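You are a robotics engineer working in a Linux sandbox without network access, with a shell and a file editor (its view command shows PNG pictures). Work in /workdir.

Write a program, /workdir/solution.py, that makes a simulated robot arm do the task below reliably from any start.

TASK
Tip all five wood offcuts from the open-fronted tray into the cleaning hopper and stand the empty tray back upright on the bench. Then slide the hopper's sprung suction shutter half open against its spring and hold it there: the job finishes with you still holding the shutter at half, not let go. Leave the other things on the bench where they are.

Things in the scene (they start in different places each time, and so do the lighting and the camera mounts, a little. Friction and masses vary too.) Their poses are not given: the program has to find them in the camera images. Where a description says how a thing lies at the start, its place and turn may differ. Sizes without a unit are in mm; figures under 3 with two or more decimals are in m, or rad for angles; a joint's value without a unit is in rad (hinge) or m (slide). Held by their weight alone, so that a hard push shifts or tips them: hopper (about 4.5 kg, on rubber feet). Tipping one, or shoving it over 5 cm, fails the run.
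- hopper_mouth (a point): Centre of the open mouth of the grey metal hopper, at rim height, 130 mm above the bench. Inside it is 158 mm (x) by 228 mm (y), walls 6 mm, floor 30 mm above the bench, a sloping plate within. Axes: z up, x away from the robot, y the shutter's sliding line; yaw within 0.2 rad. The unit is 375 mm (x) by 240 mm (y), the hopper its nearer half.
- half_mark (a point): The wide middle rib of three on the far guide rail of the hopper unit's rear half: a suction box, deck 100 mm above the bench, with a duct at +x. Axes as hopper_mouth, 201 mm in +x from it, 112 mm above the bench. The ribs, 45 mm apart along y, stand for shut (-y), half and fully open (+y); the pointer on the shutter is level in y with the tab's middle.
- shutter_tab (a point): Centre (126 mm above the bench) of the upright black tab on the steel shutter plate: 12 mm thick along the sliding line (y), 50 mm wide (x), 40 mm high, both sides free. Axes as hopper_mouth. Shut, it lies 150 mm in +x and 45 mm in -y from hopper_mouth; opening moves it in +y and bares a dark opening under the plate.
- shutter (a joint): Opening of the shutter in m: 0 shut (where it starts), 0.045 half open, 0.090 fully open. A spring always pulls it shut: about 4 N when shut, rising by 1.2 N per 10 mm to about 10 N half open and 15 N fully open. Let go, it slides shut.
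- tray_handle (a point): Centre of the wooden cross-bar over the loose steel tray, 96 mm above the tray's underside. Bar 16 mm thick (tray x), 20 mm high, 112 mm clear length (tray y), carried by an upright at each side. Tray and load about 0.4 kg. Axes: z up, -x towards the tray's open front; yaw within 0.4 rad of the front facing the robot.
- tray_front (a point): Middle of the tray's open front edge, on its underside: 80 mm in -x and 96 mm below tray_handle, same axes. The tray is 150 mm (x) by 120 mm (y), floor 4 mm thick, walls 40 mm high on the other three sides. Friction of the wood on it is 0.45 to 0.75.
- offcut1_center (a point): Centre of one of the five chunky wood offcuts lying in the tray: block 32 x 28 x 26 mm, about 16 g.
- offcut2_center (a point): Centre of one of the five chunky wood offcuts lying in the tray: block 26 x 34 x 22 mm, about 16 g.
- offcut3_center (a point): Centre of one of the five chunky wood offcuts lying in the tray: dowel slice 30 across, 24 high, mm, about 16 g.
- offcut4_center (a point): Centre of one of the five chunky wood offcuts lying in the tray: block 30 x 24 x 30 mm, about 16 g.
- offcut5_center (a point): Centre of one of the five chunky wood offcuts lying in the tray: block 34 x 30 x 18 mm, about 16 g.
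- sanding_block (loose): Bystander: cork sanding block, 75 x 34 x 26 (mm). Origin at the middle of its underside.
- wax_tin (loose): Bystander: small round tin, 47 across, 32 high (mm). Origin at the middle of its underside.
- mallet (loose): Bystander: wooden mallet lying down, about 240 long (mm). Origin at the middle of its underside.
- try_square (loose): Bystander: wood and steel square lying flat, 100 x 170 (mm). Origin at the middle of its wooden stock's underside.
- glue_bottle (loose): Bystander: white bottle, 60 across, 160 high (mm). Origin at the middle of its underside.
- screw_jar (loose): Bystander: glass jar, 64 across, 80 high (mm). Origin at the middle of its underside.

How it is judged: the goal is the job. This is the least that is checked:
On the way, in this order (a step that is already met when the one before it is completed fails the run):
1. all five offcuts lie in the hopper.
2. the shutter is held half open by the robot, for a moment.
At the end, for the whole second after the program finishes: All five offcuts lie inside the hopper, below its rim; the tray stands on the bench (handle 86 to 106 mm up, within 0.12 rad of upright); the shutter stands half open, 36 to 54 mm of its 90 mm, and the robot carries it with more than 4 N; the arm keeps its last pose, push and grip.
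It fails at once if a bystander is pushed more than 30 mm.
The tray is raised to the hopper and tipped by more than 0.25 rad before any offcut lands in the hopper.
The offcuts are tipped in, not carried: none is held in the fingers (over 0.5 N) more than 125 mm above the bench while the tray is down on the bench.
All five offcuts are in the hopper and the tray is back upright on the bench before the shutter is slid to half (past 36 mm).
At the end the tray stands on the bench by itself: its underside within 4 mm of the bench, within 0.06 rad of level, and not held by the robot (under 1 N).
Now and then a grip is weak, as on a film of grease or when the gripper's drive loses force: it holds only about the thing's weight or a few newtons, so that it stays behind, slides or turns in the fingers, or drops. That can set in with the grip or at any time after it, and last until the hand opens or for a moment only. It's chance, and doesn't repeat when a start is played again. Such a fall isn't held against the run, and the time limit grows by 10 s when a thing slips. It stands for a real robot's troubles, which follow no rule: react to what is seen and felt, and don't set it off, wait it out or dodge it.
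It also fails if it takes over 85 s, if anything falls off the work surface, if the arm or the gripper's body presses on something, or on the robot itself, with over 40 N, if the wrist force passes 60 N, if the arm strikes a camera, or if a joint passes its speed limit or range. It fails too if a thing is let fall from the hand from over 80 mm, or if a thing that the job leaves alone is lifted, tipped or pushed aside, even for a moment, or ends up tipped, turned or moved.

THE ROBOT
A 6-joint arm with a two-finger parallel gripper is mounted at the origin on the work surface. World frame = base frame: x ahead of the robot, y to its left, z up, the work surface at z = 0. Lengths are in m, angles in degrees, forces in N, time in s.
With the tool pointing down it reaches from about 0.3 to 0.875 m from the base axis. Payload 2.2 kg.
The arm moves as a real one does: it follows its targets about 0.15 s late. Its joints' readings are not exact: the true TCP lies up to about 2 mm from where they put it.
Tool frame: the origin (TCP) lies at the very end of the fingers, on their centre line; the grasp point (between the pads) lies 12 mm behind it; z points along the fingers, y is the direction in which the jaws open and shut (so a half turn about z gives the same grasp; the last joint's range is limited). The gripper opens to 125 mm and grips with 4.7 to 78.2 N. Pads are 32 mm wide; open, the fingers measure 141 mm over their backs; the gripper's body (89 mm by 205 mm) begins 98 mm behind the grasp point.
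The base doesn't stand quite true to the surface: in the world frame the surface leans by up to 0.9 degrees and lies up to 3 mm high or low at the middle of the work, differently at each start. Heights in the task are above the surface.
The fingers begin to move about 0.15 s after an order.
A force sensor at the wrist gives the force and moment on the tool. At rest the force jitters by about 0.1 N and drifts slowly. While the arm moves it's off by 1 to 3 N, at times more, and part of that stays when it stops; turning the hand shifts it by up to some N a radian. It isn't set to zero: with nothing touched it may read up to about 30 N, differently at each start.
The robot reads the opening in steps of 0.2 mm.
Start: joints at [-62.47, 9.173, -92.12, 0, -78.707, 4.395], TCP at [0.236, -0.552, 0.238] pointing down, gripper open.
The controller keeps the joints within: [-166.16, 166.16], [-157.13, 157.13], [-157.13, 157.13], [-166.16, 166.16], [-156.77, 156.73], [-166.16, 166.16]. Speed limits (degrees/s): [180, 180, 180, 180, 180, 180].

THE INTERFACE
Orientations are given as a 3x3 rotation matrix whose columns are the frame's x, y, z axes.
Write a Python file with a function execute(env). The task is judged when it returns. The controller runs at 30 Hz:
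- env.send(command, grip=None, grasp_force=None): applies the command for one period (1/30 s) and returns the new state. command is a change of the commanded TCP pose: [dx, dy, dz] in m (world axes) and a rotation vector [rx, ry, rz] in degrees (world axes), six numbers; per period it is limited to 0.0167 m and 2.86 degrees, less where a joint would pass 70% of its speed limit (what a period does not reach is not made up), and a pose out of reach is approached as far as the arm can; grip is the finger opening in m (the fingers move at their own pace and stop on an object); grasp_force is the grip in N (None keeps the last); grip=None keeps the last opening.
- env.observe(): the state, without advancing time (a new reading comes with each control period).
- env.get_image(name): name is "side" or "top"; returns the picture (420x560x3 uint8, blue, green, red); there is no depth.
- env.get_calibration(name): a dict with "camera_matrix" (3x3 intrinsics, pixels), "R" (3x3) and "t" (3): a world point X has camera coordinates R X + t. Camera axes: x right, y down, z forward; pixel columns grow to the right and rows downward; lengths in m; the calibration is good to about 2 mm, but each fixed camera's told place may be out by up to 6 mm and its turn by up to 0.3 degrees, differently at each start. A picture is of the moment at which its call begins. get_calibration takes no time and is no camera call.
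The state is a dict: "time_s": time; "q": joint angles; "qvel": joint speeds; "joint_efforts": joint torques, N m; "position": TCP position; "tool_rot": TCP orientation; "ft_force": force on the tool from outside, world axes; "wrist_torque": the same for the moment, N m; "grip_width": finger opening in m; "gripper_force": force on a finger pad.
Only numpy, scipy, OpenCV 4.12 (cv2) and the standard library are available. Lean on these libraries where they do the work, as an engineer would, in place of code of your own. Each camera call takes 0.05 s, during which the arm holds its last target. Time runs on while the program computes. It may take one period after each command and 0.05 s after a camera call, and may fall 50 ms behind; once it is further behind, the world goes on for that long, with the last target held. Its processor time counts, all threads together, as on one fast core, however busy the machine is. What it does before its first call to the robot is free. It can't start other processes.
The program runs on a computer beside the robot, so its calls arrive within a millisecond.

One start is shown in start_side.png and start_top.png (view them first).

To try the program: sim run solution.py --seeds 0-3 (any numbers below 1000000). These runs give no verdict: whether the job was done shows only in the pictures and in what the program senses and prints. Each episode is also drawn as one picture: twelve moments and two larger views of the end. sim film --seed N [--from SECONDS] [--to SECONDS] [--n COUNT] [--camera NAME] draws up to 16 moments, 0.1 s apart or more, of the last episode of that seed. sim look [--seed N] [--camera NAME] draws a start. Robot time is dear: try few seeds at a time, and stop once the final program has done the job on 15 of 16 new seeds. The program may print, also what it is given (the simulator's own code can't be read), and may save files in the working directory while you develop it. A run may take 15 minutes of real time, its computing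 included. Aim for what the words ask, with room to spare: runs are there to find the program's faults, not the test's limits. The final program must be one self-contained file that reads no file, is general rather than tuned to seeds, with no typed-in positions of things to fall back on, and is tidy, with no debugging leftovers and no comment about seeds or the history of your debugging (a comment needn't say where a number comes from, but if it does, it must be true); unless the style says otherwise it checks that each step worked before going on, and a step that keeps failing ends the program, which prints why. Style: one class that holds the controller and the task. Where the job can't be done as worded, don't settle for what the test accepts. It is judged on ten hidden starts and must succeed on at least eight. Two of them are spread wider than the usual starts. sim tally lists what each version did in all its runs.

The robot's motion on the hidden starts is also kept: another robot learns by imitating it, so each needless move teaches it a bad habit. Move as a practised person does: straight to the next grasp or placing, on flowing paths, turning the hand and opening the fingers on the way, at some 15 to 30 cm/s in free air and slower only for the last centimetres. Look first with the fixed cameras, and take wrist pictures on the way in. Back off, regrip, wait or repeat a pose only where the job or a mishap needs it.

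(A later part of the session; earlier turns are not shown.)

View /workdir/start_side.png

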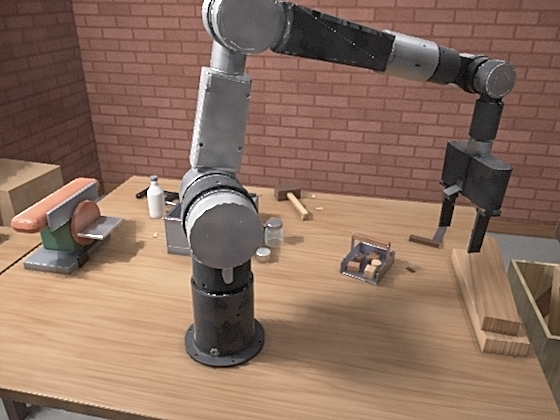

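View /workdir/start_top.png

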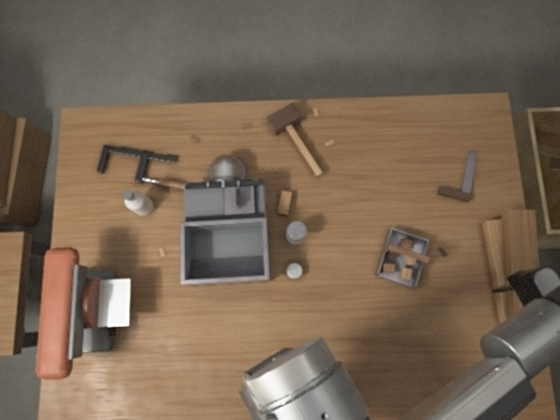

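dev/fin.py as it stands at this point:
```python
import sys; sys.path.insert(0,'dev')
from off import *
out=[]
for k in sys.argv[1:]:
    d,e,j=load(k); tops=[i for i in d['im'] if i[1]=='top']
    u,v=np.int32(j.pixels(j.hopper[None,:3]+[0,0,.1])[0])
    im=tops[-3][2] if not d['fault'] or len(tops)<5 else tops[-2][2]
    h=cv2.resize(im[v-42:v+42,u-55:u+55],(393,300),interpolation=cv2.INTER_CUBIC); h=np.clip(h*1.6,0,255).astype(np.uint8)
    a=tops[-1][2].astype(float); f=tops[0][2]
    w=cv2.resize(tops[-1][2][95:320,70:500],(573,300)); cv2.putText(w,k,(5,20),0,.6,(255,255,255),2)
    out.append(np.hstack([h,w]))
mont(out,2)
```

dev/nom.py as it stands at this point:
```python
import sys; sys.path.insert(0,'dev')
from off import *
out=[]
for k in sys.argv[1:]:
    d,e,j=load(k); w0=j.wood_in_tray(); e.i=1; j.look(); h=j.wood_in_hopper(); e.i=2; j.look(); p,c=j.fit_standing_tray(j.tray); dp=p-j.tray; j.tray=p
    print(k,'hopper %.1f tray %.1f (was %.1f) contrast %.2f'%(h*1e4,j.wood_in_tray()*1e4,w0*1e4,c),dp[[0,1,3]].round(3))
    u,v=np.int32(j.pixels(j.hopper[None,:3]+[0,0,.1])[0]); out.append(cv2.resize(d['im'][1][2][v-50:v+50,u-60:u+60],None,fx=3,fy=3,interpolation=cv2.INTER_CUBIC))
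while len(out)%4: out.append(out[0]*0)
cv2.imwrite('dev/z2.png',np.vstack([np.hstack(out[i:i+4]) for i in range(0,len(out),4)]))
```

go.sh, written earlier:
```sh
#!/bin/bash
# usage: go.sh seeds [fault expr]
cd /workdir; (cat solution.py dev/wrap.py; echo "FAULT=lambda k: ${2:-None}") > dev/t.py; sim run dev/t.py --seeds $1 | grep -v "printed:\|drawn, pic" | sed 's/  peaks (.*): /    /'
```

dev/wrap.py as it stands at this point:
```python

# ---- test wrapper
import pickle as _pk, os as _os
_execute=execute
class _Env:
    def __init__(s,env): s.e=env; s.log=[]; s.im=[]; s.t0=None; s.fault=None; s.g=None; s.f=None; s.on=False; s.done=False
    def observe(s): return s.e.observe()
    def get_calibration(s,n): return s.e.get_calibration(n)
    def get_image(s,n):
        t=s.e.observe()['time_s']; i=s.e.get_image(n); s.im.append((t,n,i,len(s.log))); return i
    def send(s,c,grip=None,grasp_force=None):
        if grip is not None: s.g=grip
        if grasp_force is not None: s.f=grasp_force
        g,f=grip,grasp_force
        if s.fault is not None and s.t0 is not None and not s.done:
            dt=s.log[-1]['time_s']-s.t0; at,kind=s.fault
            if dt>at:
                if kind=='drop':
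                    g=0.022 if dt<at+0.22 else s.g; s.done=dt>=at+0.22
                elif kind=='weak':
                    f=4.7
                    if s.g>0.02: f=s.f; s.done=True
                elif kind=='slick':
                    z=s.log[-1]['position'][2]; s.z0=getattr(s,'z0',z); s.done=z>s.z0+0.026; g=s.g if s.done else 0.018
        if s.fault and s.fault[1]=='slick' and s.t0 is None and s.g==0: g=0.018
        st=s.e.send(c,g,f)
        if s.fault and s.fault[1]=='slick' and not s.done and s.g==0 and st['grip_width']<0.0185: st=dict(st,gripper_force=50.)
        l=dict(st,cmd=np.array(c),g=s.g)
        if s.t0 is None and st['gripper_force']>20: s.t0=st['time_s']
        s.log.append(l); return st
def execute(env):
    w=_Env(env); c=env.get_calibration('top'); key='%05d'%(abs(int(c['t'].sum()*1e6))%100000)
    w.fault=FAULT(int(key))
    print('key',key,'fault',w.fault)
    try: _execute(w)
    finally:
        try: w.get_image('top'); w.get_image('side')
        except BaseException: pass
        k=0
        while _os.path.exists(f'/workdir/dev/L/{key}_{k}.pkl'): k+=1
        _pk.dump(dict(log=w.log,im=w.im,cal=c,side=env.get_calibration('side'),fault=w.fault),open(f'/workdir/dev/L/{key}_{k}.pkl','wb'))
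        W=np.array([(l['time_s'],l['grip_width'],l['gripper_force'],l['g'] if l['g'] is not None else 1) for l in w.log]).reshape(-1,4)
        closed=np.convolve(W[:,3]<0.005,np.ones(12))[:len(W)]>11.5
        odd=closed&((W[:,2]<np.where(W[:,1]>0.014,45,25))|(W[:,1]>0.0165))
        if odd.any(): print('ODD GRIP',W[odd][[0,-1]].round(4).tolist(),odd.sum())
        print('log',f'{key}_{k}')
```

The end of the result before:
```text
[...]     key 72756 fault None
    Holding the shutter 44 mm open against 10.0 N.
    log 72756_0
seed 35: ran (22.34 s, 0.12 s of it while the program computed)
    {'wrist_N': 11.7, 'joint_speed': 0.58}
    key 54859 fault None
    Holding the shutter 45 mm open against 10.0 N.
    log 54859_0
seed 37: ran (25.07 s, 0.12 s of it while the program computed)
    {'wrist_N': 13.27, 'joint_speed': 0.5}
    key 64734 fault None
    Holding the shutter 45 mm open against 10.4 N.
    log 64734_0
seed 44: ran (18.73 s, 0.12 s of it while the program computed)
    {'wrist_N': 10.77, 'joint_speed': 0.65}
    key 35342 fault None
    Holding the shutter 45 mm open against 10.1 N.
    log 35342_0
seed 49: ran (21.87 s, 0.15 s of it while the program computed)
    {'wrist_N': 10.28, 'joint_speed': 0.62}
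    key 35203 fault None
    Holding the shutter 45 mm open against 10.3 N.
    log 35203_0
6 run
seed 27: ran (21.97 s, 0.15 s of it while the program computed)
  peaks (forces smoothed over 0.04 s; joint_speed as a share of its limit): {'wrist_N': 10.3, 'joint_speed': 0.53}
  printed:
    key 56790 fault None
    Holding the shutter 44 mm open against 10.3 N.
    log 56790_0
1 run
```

```bash
cd /workdir; python3 dev/fin.py 65559_0 72756_0 54859_0 64734_0 35342_0 35203_0 56790_0; python3 dev/nom.py 65559_0 72756_0 54859_0 64734_0 35342_0 35203_0 56790_0; sim film --seed 37 --from 5 --to 25 --n 16 --camera side
```

View /workdir/dev/z.png

```text
65559_0 hopper 41.1 tray 0.0 (was 45.7) contrast 0.42 [ 0.004 -0.003  0.001]
72756_0 hopper 34.9 tray 0.0 (was 28.7) contrast 0.49 [-0.006  0.002 -0.004]
54859_0 hopper 45.5 tray 0.0 (was 50.9) contrast 0.43 [0.001 0.001 0.002]
64734_0 hopper 46.3 tray 0.0 (was 46.4) contrast 0.43 [0.003 0.    0.005]
35342_0 hopper 42.1 tray 0.0 (was 30.3) contrast 0.48 [ 0.005 -0.    -0.002]
35203_0 hopper 50.0 tray 0.0 (was 52.9) contrast 0.31 [-0.002  0.     0.006]
56790_0 hopper 47.9 tray 0.0 (was 29.1) contrast 0.52 [ 0.006  0.001 -0.011]
picture: /workdir/pics/part_2_37.png
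```

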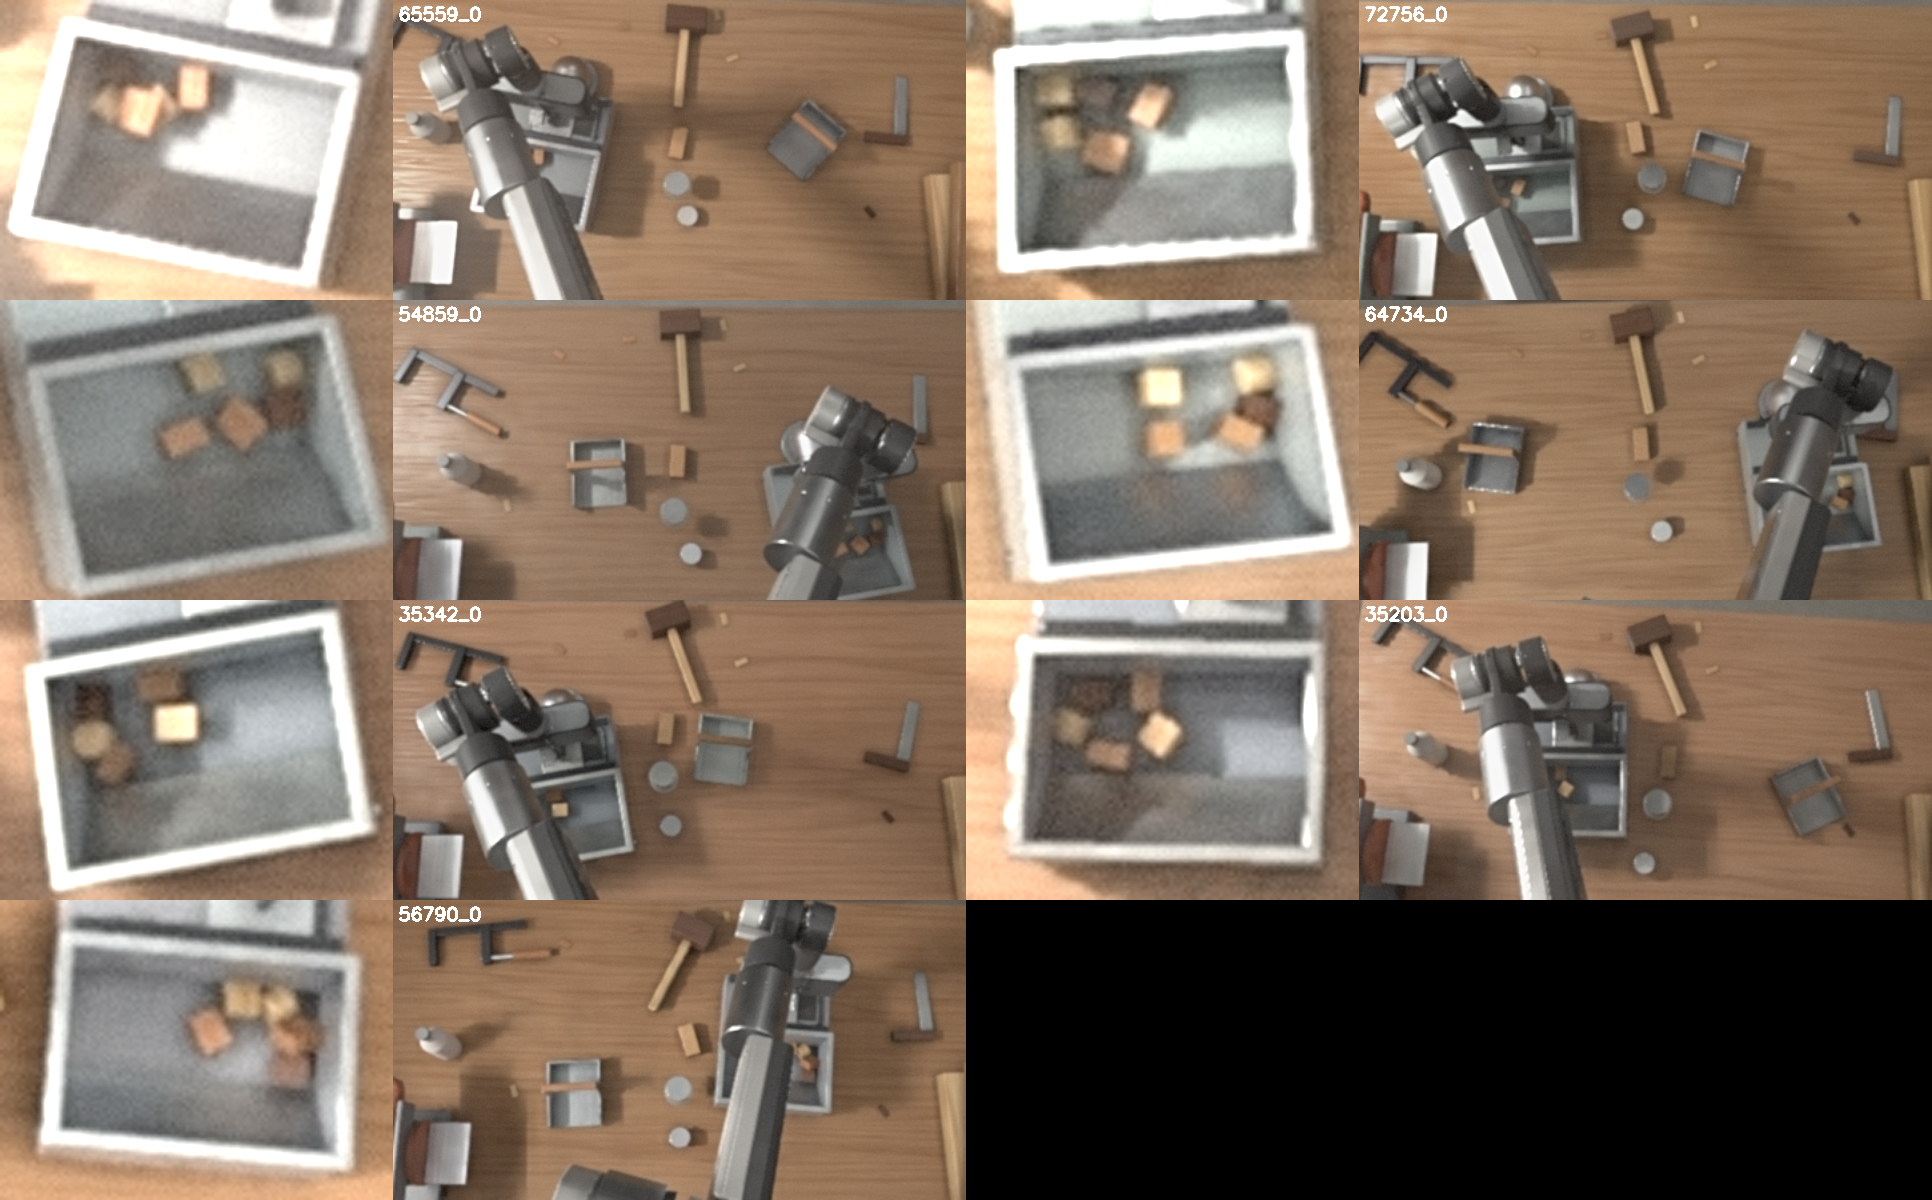

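```bash
cd /workdir; sed -i "s/                elif kind=='weak':/                elif kind=='tab':\n                    if s.log[-1]['grip_width']<0.0125 and s.log[-1]['gripper_force']>20: s.on=True\n                    if s.on:\n                        f=4.7\n                        if s.g>0.015: f=s.f; s.done=True\n                elif kind=='weak':/" dev/wrap.py
dev/go.sh 1,2,4,6 "{91110:(0,'slick'),82890:(1.3,'weak'),88806:(0.35,'drop'),46709:(5,'tab')}[k]"; sim film --seed 6 --from 13 --to 13.1 --n 1 --camera top
```

```text
seed 1: ran (24.37 s, 0.15 s of it while the program computed)
    {'wrist_N': 12.98, 'joint_speed': 0.66}
    key 91110 fault (0, 'slick')
    Gripping the tray again: it stayed behind.
    Holding the shutter 44 mm open against 9.8 N.
    ODD GRIP [[4.9667, 0.0195, 0.6426, 0.0], [5.8667, 0.0004, 0.0, 0.0]] 28
    log 91110_5
seed 2: ran (25.26 s, 0.12 s of it while the program computed)
    {'wrist_N': 13.64, 'joint_speed': 0.44}
    key 82890 fault (1.3, 'weak')
    Gripping the tray again: the grip went weak.
    Holding the shutter 44 mm open against 10.4 N.
    ODD GRIP [[4.5417, 0.016, 4.7001, 0.0], [7.0417, 0.016, 4.6928, 0.0]] 76
    log 82890_5
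seed 4: ran (23.82 s, 0.17 s of it while the program computed)
    {'wrist_N': 16.4, 'joint_speed': 0.6}
    key 88806 fault (0.35, 'drop')
    Gripping the tray again: it stayed behind.
    Holding the shutter 44 mm open against 10.0 N.
    ODD GRIP [[4.3833, 0.0165, 0.0, 0.0], [4.75, 0.0022, 0.0, 0.0]] 12
    log 88806_4
seed 6: ran (20.93 s, 0.15 s of it while the program computed)
    {'wrist_N': 11.41, 'joint_speed': 0.65}
    key 46709 fault (5, 'tab')
    The grip on the tab is weak; gripping it again.
    Holding the shutter 45 mm open against 9.6 N.
    ODD GRIP [[18.4333, 0.0142, 4.6889, 0.0], [18.6, 0.0142, 4.6901, 0.0]] 6
    log 46709_5
4 run
picture: /workdir/pics/part_3_6.png
```

```bash
cd /workdir; md5sum solution.py; sim run solution.py --seeds 500-507 > dev/f1.txt; sim run solution.py --seeds 508-515 > dev/f2.txt; cat dev/f1.txt dev/f2.txt | grep -v "printed:" | sed 's/  peaks (.*): /    /'; python3 -c "
import cv2;print(cv2.imread('pics/part_3_6.png').shape)"
```

```text
9c5cfcfb43682e31ed2c90e9c8d75358  solution.py
seed 500: ran (22.83 s, 0.15 s of it while the program computed)
    {'wrist_N': 17.73, 'joint_speed': 0.57}
    Holding the shutter 45 mm open against 10.3 N.
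seed 501: ran (20.72 s, 0.14 s of it while the program computed)
    {'wrist_N': 10.99, 'joint_speed': 0.64}
    Holding the shutter 44 mm open against 10.6 N.
seed 502: ran (24.1 s, 0.17 s of it while the program computed)
    {'wrist_N': 10.43, 'joint_speed': 0.53}
    Gripping the tray again: the grip went weak.
    Holding the shutter 44 mm open against 9.7 N.
seed 503: ran (20.34 s, 0.12 s of it while the program computed)
    {'wrist_N': 10.95, 'joint_speed': 0.65}
    Holding the shutter 44 mm open against 10.4 N.
seed 504: ran (22.05 s, 0.17 s of it while the program computed)
    {'wrist_N': 11.52, 'joint_speed': 0.58}
    Holding the shutter 45 mm open against 10.2 N.
seed 505: ran (20.8 s, 0.08 s of it while the program computed)
    {'wrist_N': 12.31, 'joint_speed': 0.67}
    Holding the shutter 43 mm open against 10.2 N.
seed 506: ran (19.59 s, 0.14 s of it while the program computed)
    {'wrist_N': 12.3, 'joint_speed': 0.66}
    Holding the shutter 46 mm open against 10.2 N.
seed 507: ran (20.22 s, 0.23 s of it while the program computed)
    {'wrist_N': 15.31, 'joint_speed': 0.66}
    Holding the shutter 45 mm open against 10.2 N.
seed 500 drawn, picture: /workdir/pics/film_116_500.png
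seed 501 drawn, picture: /workdir/pics/film_116_501.png
seed 502 drawn, picture: /workdir/pics/film_116_502.png
seed 503 drawn, picture: /workdir/pics/film_116_503.png
seed 504 drawn, picture: /workdir/pics/film_116_504.png
seed 505 drawn, picture: /workdir/pics/film_116_505.png
seed 506 drawn, picture: /workdir/pics/film_116_506.png
seed 507 drawn, picture: /workdir/pics/film_116_507.png
8 run
seed 508: ran (20.89 s, 0.24 s of it while the program computed)
    {'wrist_N': 10.76, 'joint_speed': 0.59}
    Holding the shutter 45 mm open against 10.5 N.
seed 509: ran (21.99 s, 0.11 s of it while the program computed)
    {'wrist_N': 13.13, 'joint_speed': 0.58}
    Holding the shutter 45 mm open against 10.4 N.
seed 510: ran (21.11 s, 0.12 s of it while the program computed)
    {'wrist_N': 10.7, 'joint_speed': 0.67}
    Holding the shutter 47 mm open against 10.3 N.
seed 511: ran (19.62 s, 0.11 s of it while the program computed)
    {'wrist_N': 19.53, 'joint_speed': 0.56}
    Holding the shutter 45 mm open against 9.7 N.
seed 512: ran (21.84 s, 0.12 s of it while the program computed)
    {'wrist_N': 11.65, 'joint_speed': 0.54}
    Holding the shutter 44 mm open against 10.0 N.
seed 513: ran (23.17 s, 0.26 s of it while the program computed)
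    {'wrist_N': 11.22, 'joint_speed': 0.57}
    Holding the shutter 45 mm open against 9.7 N.
seed 514: ran (19.79 s, 0.14 s of it while the program computed)
    {'wrist_N': 10.26, 'joint_speed': 0.53}
    Holding the shutter 44 mm open against 9.8 N.
seed 515: ran (21.05 s, 0.1 s of it while the program computed)
    {'wrist_N': 11.12, 'joint_speed': 0.6}
    Holding the shutter 45 mm open against 9.9 N.
seed 508 drawn, picture: /workdir/pics/film_124_508.png
seed 509 drawn, picture: /workdir/pics/film_124_509.png
seed 510 drawn, picture: /workdir/pics/film_124_510.png
seed 511 drawn, picture: /workdir/pics/film_124_511.png
seed 512 drawn, picture: /workdir/pics/film_124_512.png
seed 513 drawn, picture: /workdir/pics/film_124_513.png
seed 514 drawn, picture: /workdir/pics/film_124_514.png
seed 515 drawn, picture: /workdir/pics/film_124_515.png
8 run
(450, 1200, 3)
```

```bash
cd /workdir; cat > dev/ver.py <<'E'
import re,subprocess,cv2,numpy as np
txt=open('dev/f1.txt').read()+open('dev/f2.txt').read(); H=[];D=[]
for s,T in re.findall(r'seed (\d+): ran \(([\d.]+)',txt):
    o=subprocess.run(f'sim film --seed {s} --from 0 --to {float(T)-6.6:.1f} --n 2 --camera top',shell=True,capture_output=True,text=True).stdout
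    im=cv2.imread(o.split()[-1]); a,b=im[:450,:600],im[:450,600:]
    e=cv2.imread([l for l in txt.split('\n') if f'seed {s} drawn' in l][0].split()[-1])[675:,:600]
    g=cv2.GaussianBlur(a,(0,0),1).astype(float); st=((g[...,2]-g[...,0])/(g[...,2]+g[...,0]+10)<.08).astype(np.float32)
    sc=cv2.blur(st,(81,71))[170:300,170:450]-0.5*cv2.blur(st,(141,131))[170:300,170:450]; _,_,_,(u,v)=cv2.minMaxLoc(sc); u+=170; v+=185
    h=cv2.resize(b[v-60:v+60,u-70:u+70],(490,420),interpolation=cv2.INTER_CUBIC); h=(255*(h/255.)**.7).astype(np.uint8); cv2.putText(h,s,(5,25),0,.8,(0,255,255),2); H.append(h)
    d=np.dstack([cv2.cvtColor(x,cv2.COLOR_BGR2GRAY) for x in (a,a,e)])[80:350,60:540].copy(); cv2.putText(d,s,(5,25),0,.8,(0,255,255),2); D.append(d)
for n,L in(('z',H),('z2',D)): cv2.imwrite(f'dev/{n}.png',np.vstack([np.hstack(L[i:i+4]) for i in range(0,16,4)]))
E
python3 dev/ver.py
```

View /workdir/dev/z.png

View /workdir/dev/z2.png

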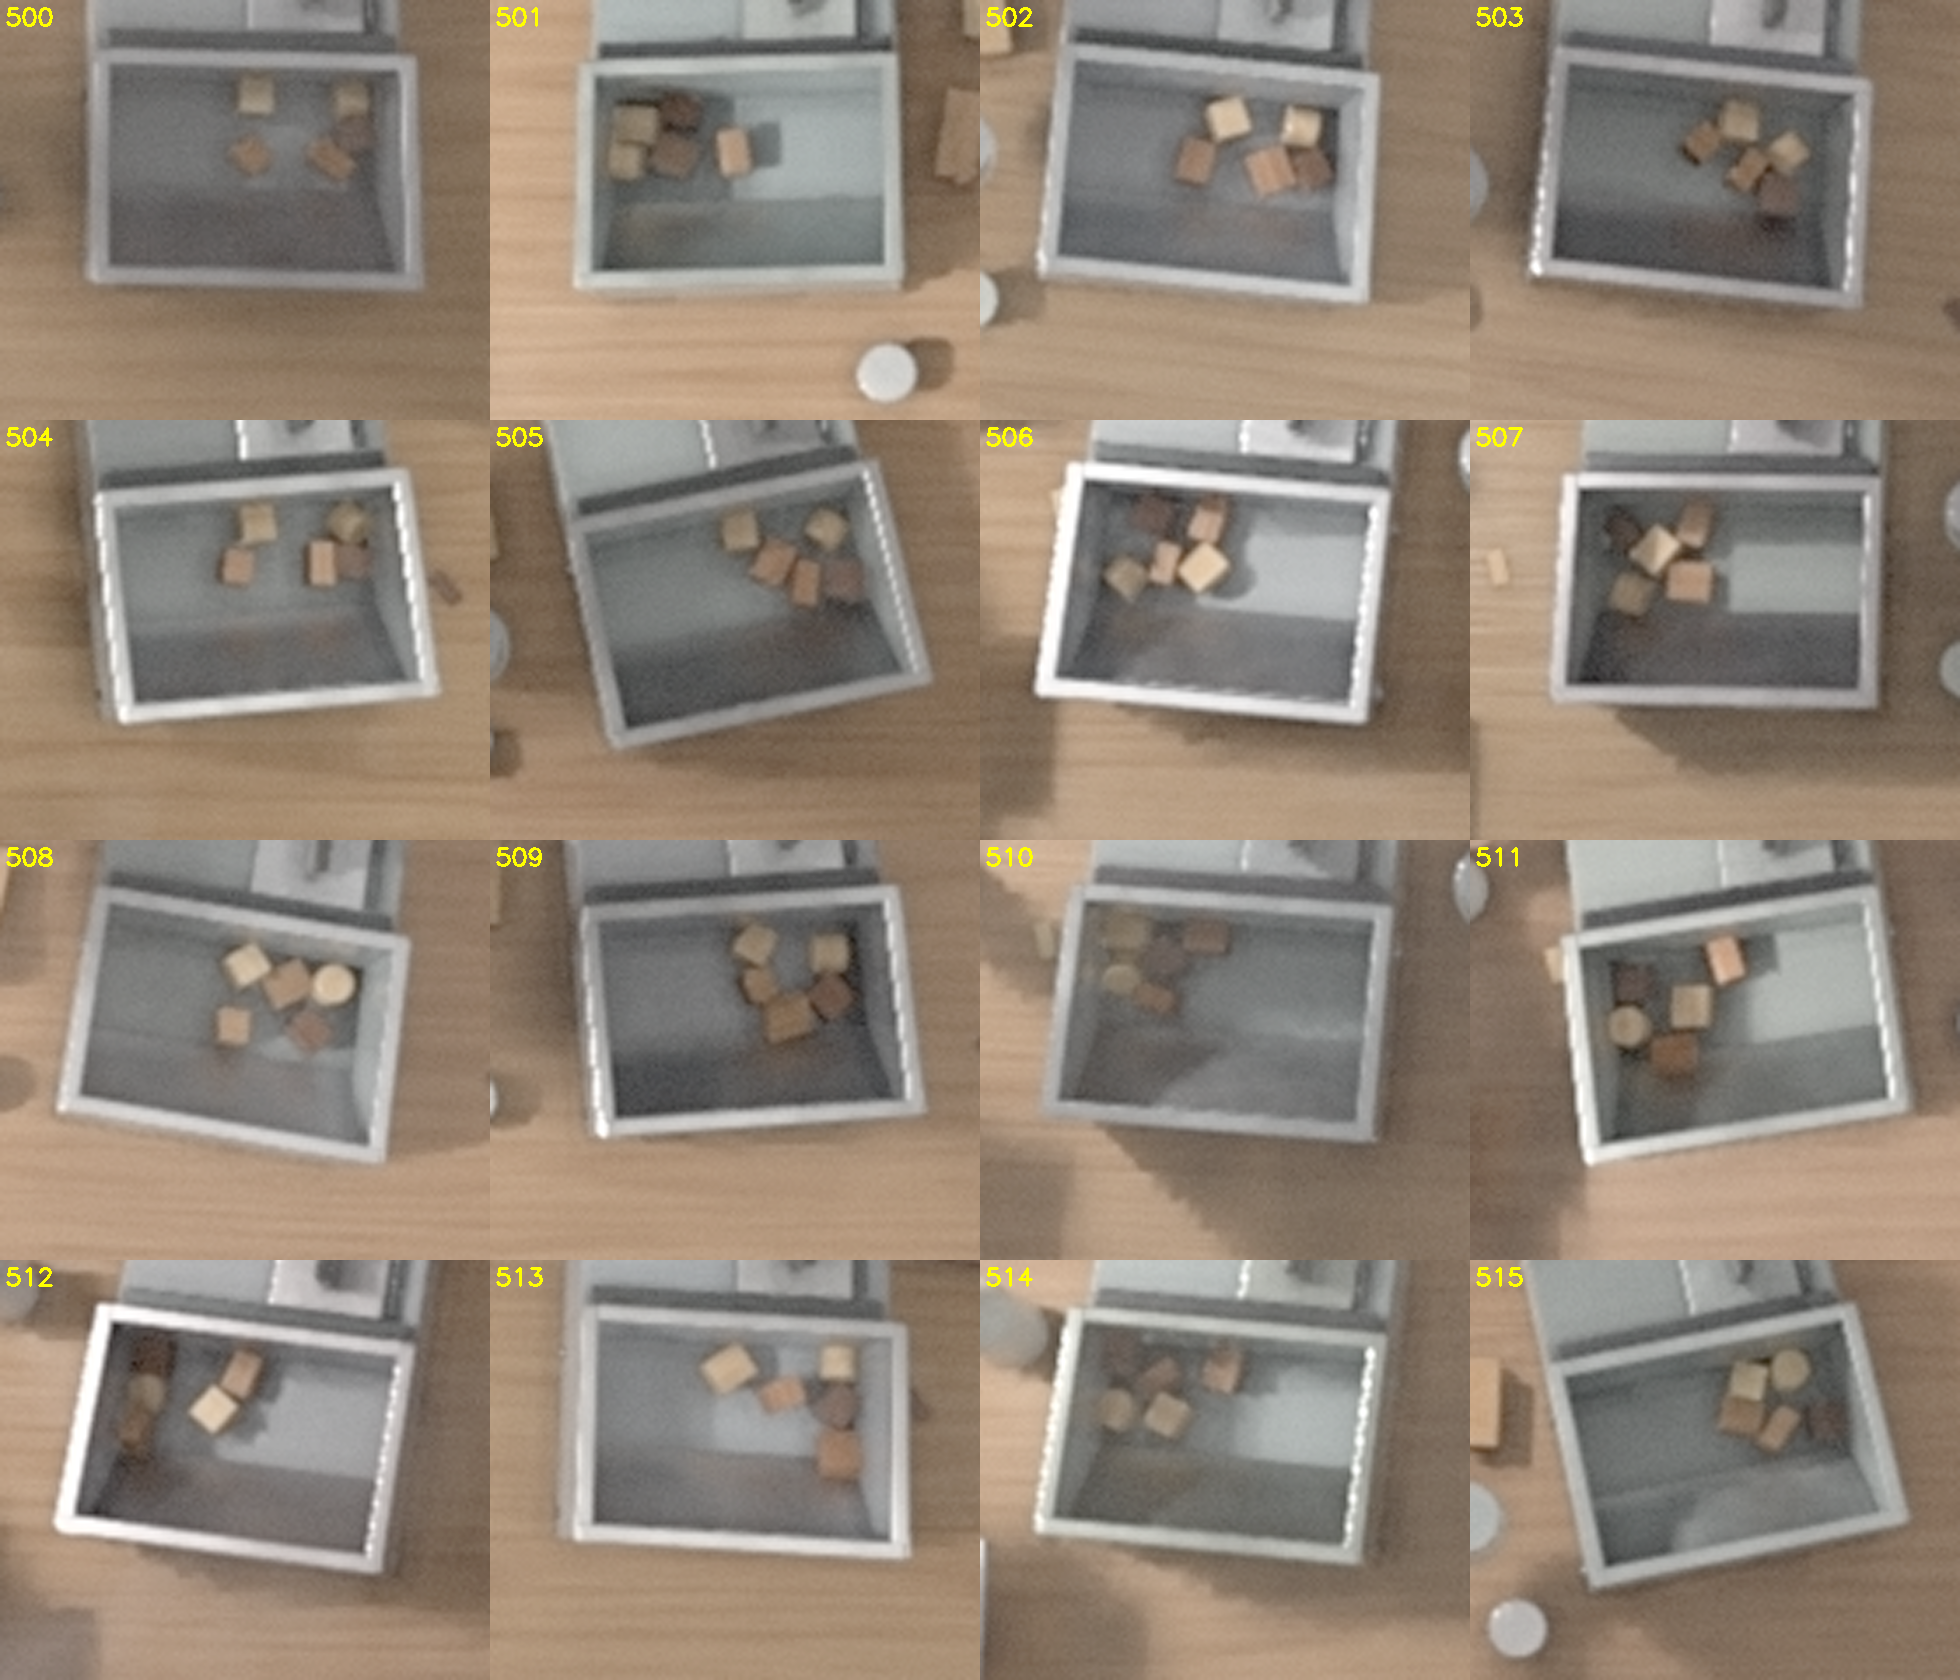

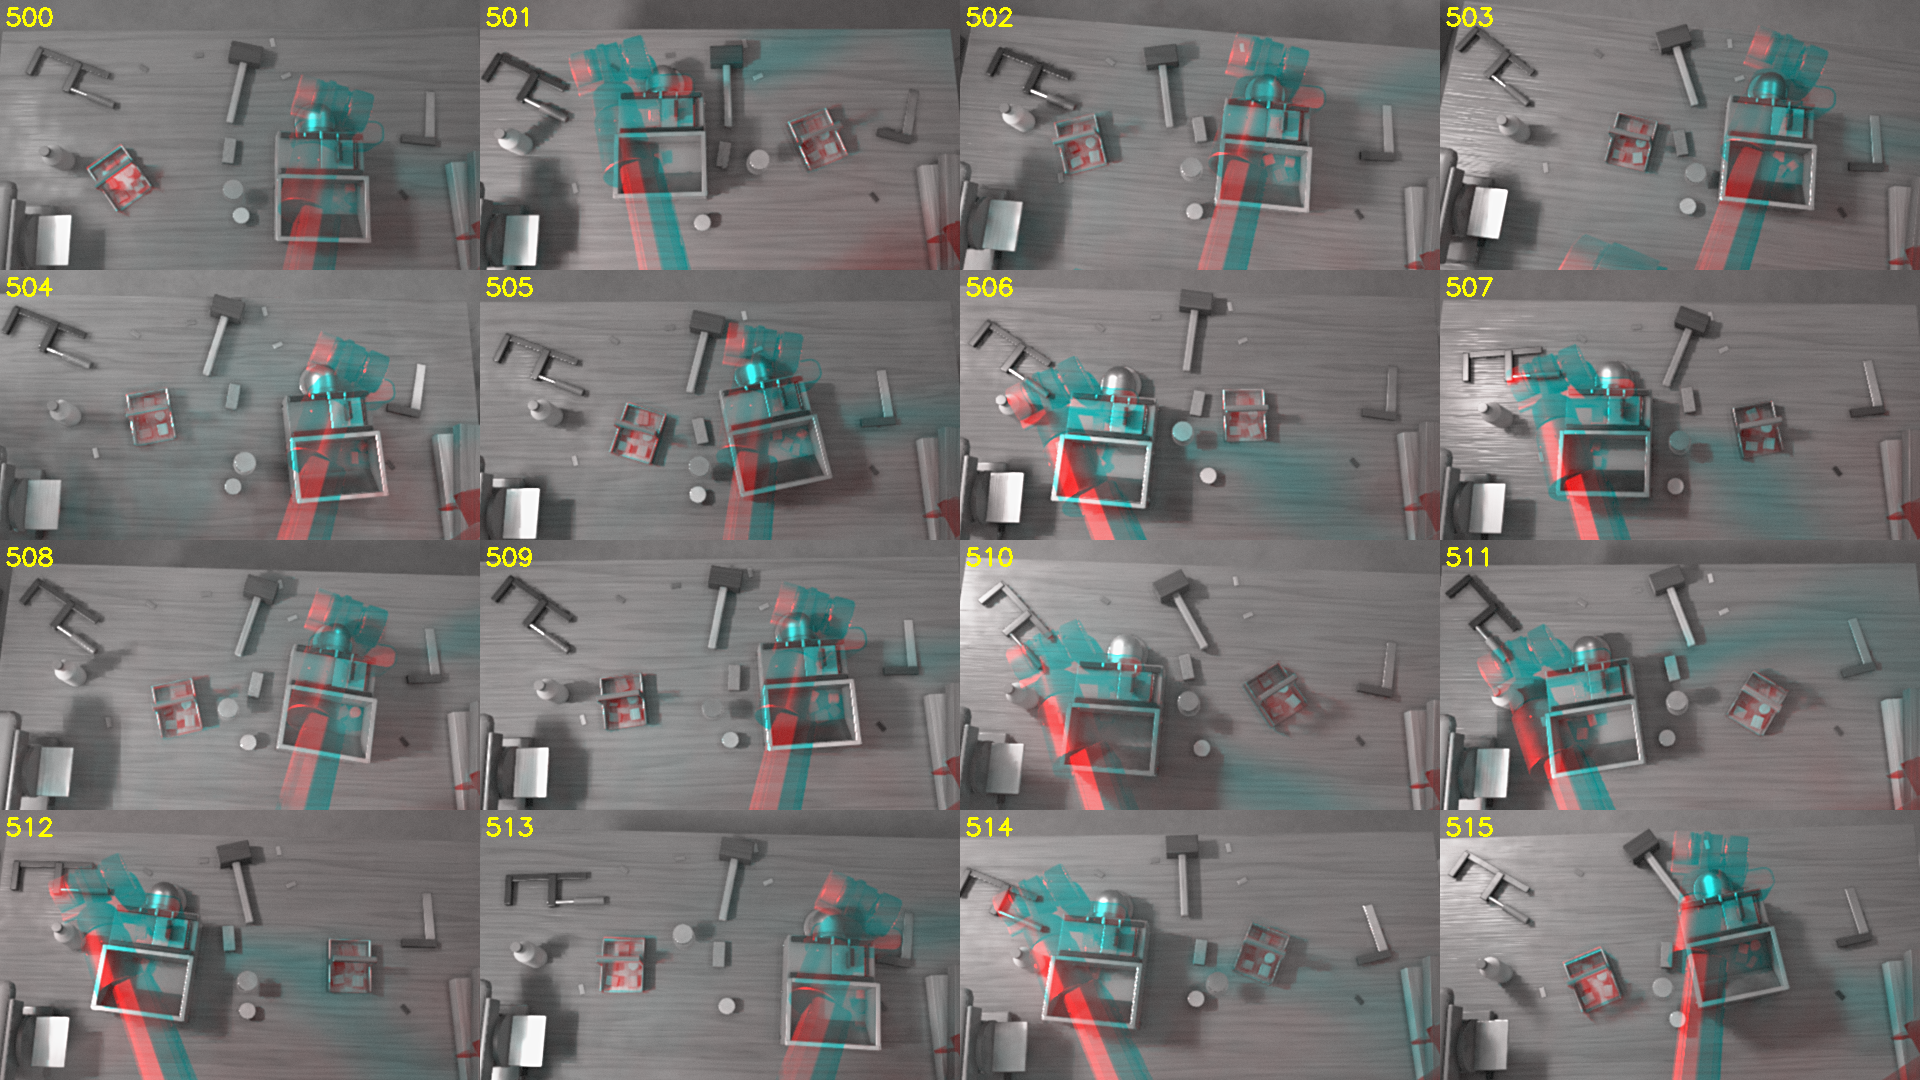

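```bash
cd /workdir; md5sum solution.py; sim tally | tail -8; grep -n -i "seed\|dbg\|open(\|pickle\|^class " solution.py
```

```text
9c5cfcfb43682e31ed2c90e9c8d75358  solution.py
version 7, dev/spill.py: 5 runs, on seeds 10-14; peak wrist force 16 N, highest fall 29 mm, largest shift of a thing to be left alone 2 mm
version 8, dev/t.py: 8 runs, on seeds 1-2,4-9; peak wrist force 61 N, highest fall 136 mm, largest shift of a thing to be left alone 228 mm
version 9, dev/t.py: 8 runs, on seeds 1-2,4-9; peak wrist force 41 N, highest fall 126 mm, largest shift of a thing to be left alone 48 mm
version 10, dev/t.py: 8 runs, on seeds 1-2,4-9; peak wrist force 23 N, highest fall 139 mm, largest shift of a thing to be left alone 0 mm
version 11, dev/t.py: 6 runs, on seeds 21,26,35,37,44,49; peak wrist force 13 N, highest fall 94 mm, largest shift of a thing to be left alone 0 mm
version 12, dev/t2.py: 1 runs, on seeds 27; peak wrist force 10 N, highest fall 79 mm, largest shift of a thing to be left alone 0 mm
version 13, dev/t.py: 4 runs, on seeds 1-2,4,6; peak wrist force 16 N, highest fall 92 mm, largest shift of a thing to be left alone 0 mm
version 14, solution.py as it stands: 16 runs, on seeds 500-515; peak wrist force 20 N, highest fall 97 mm, largest shift of a thing to be left alone 0 mm
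98:class OffcutJob:
597:    def hold_shutter_half_open(self):
664:        self.hold_shutter_half_open()
```

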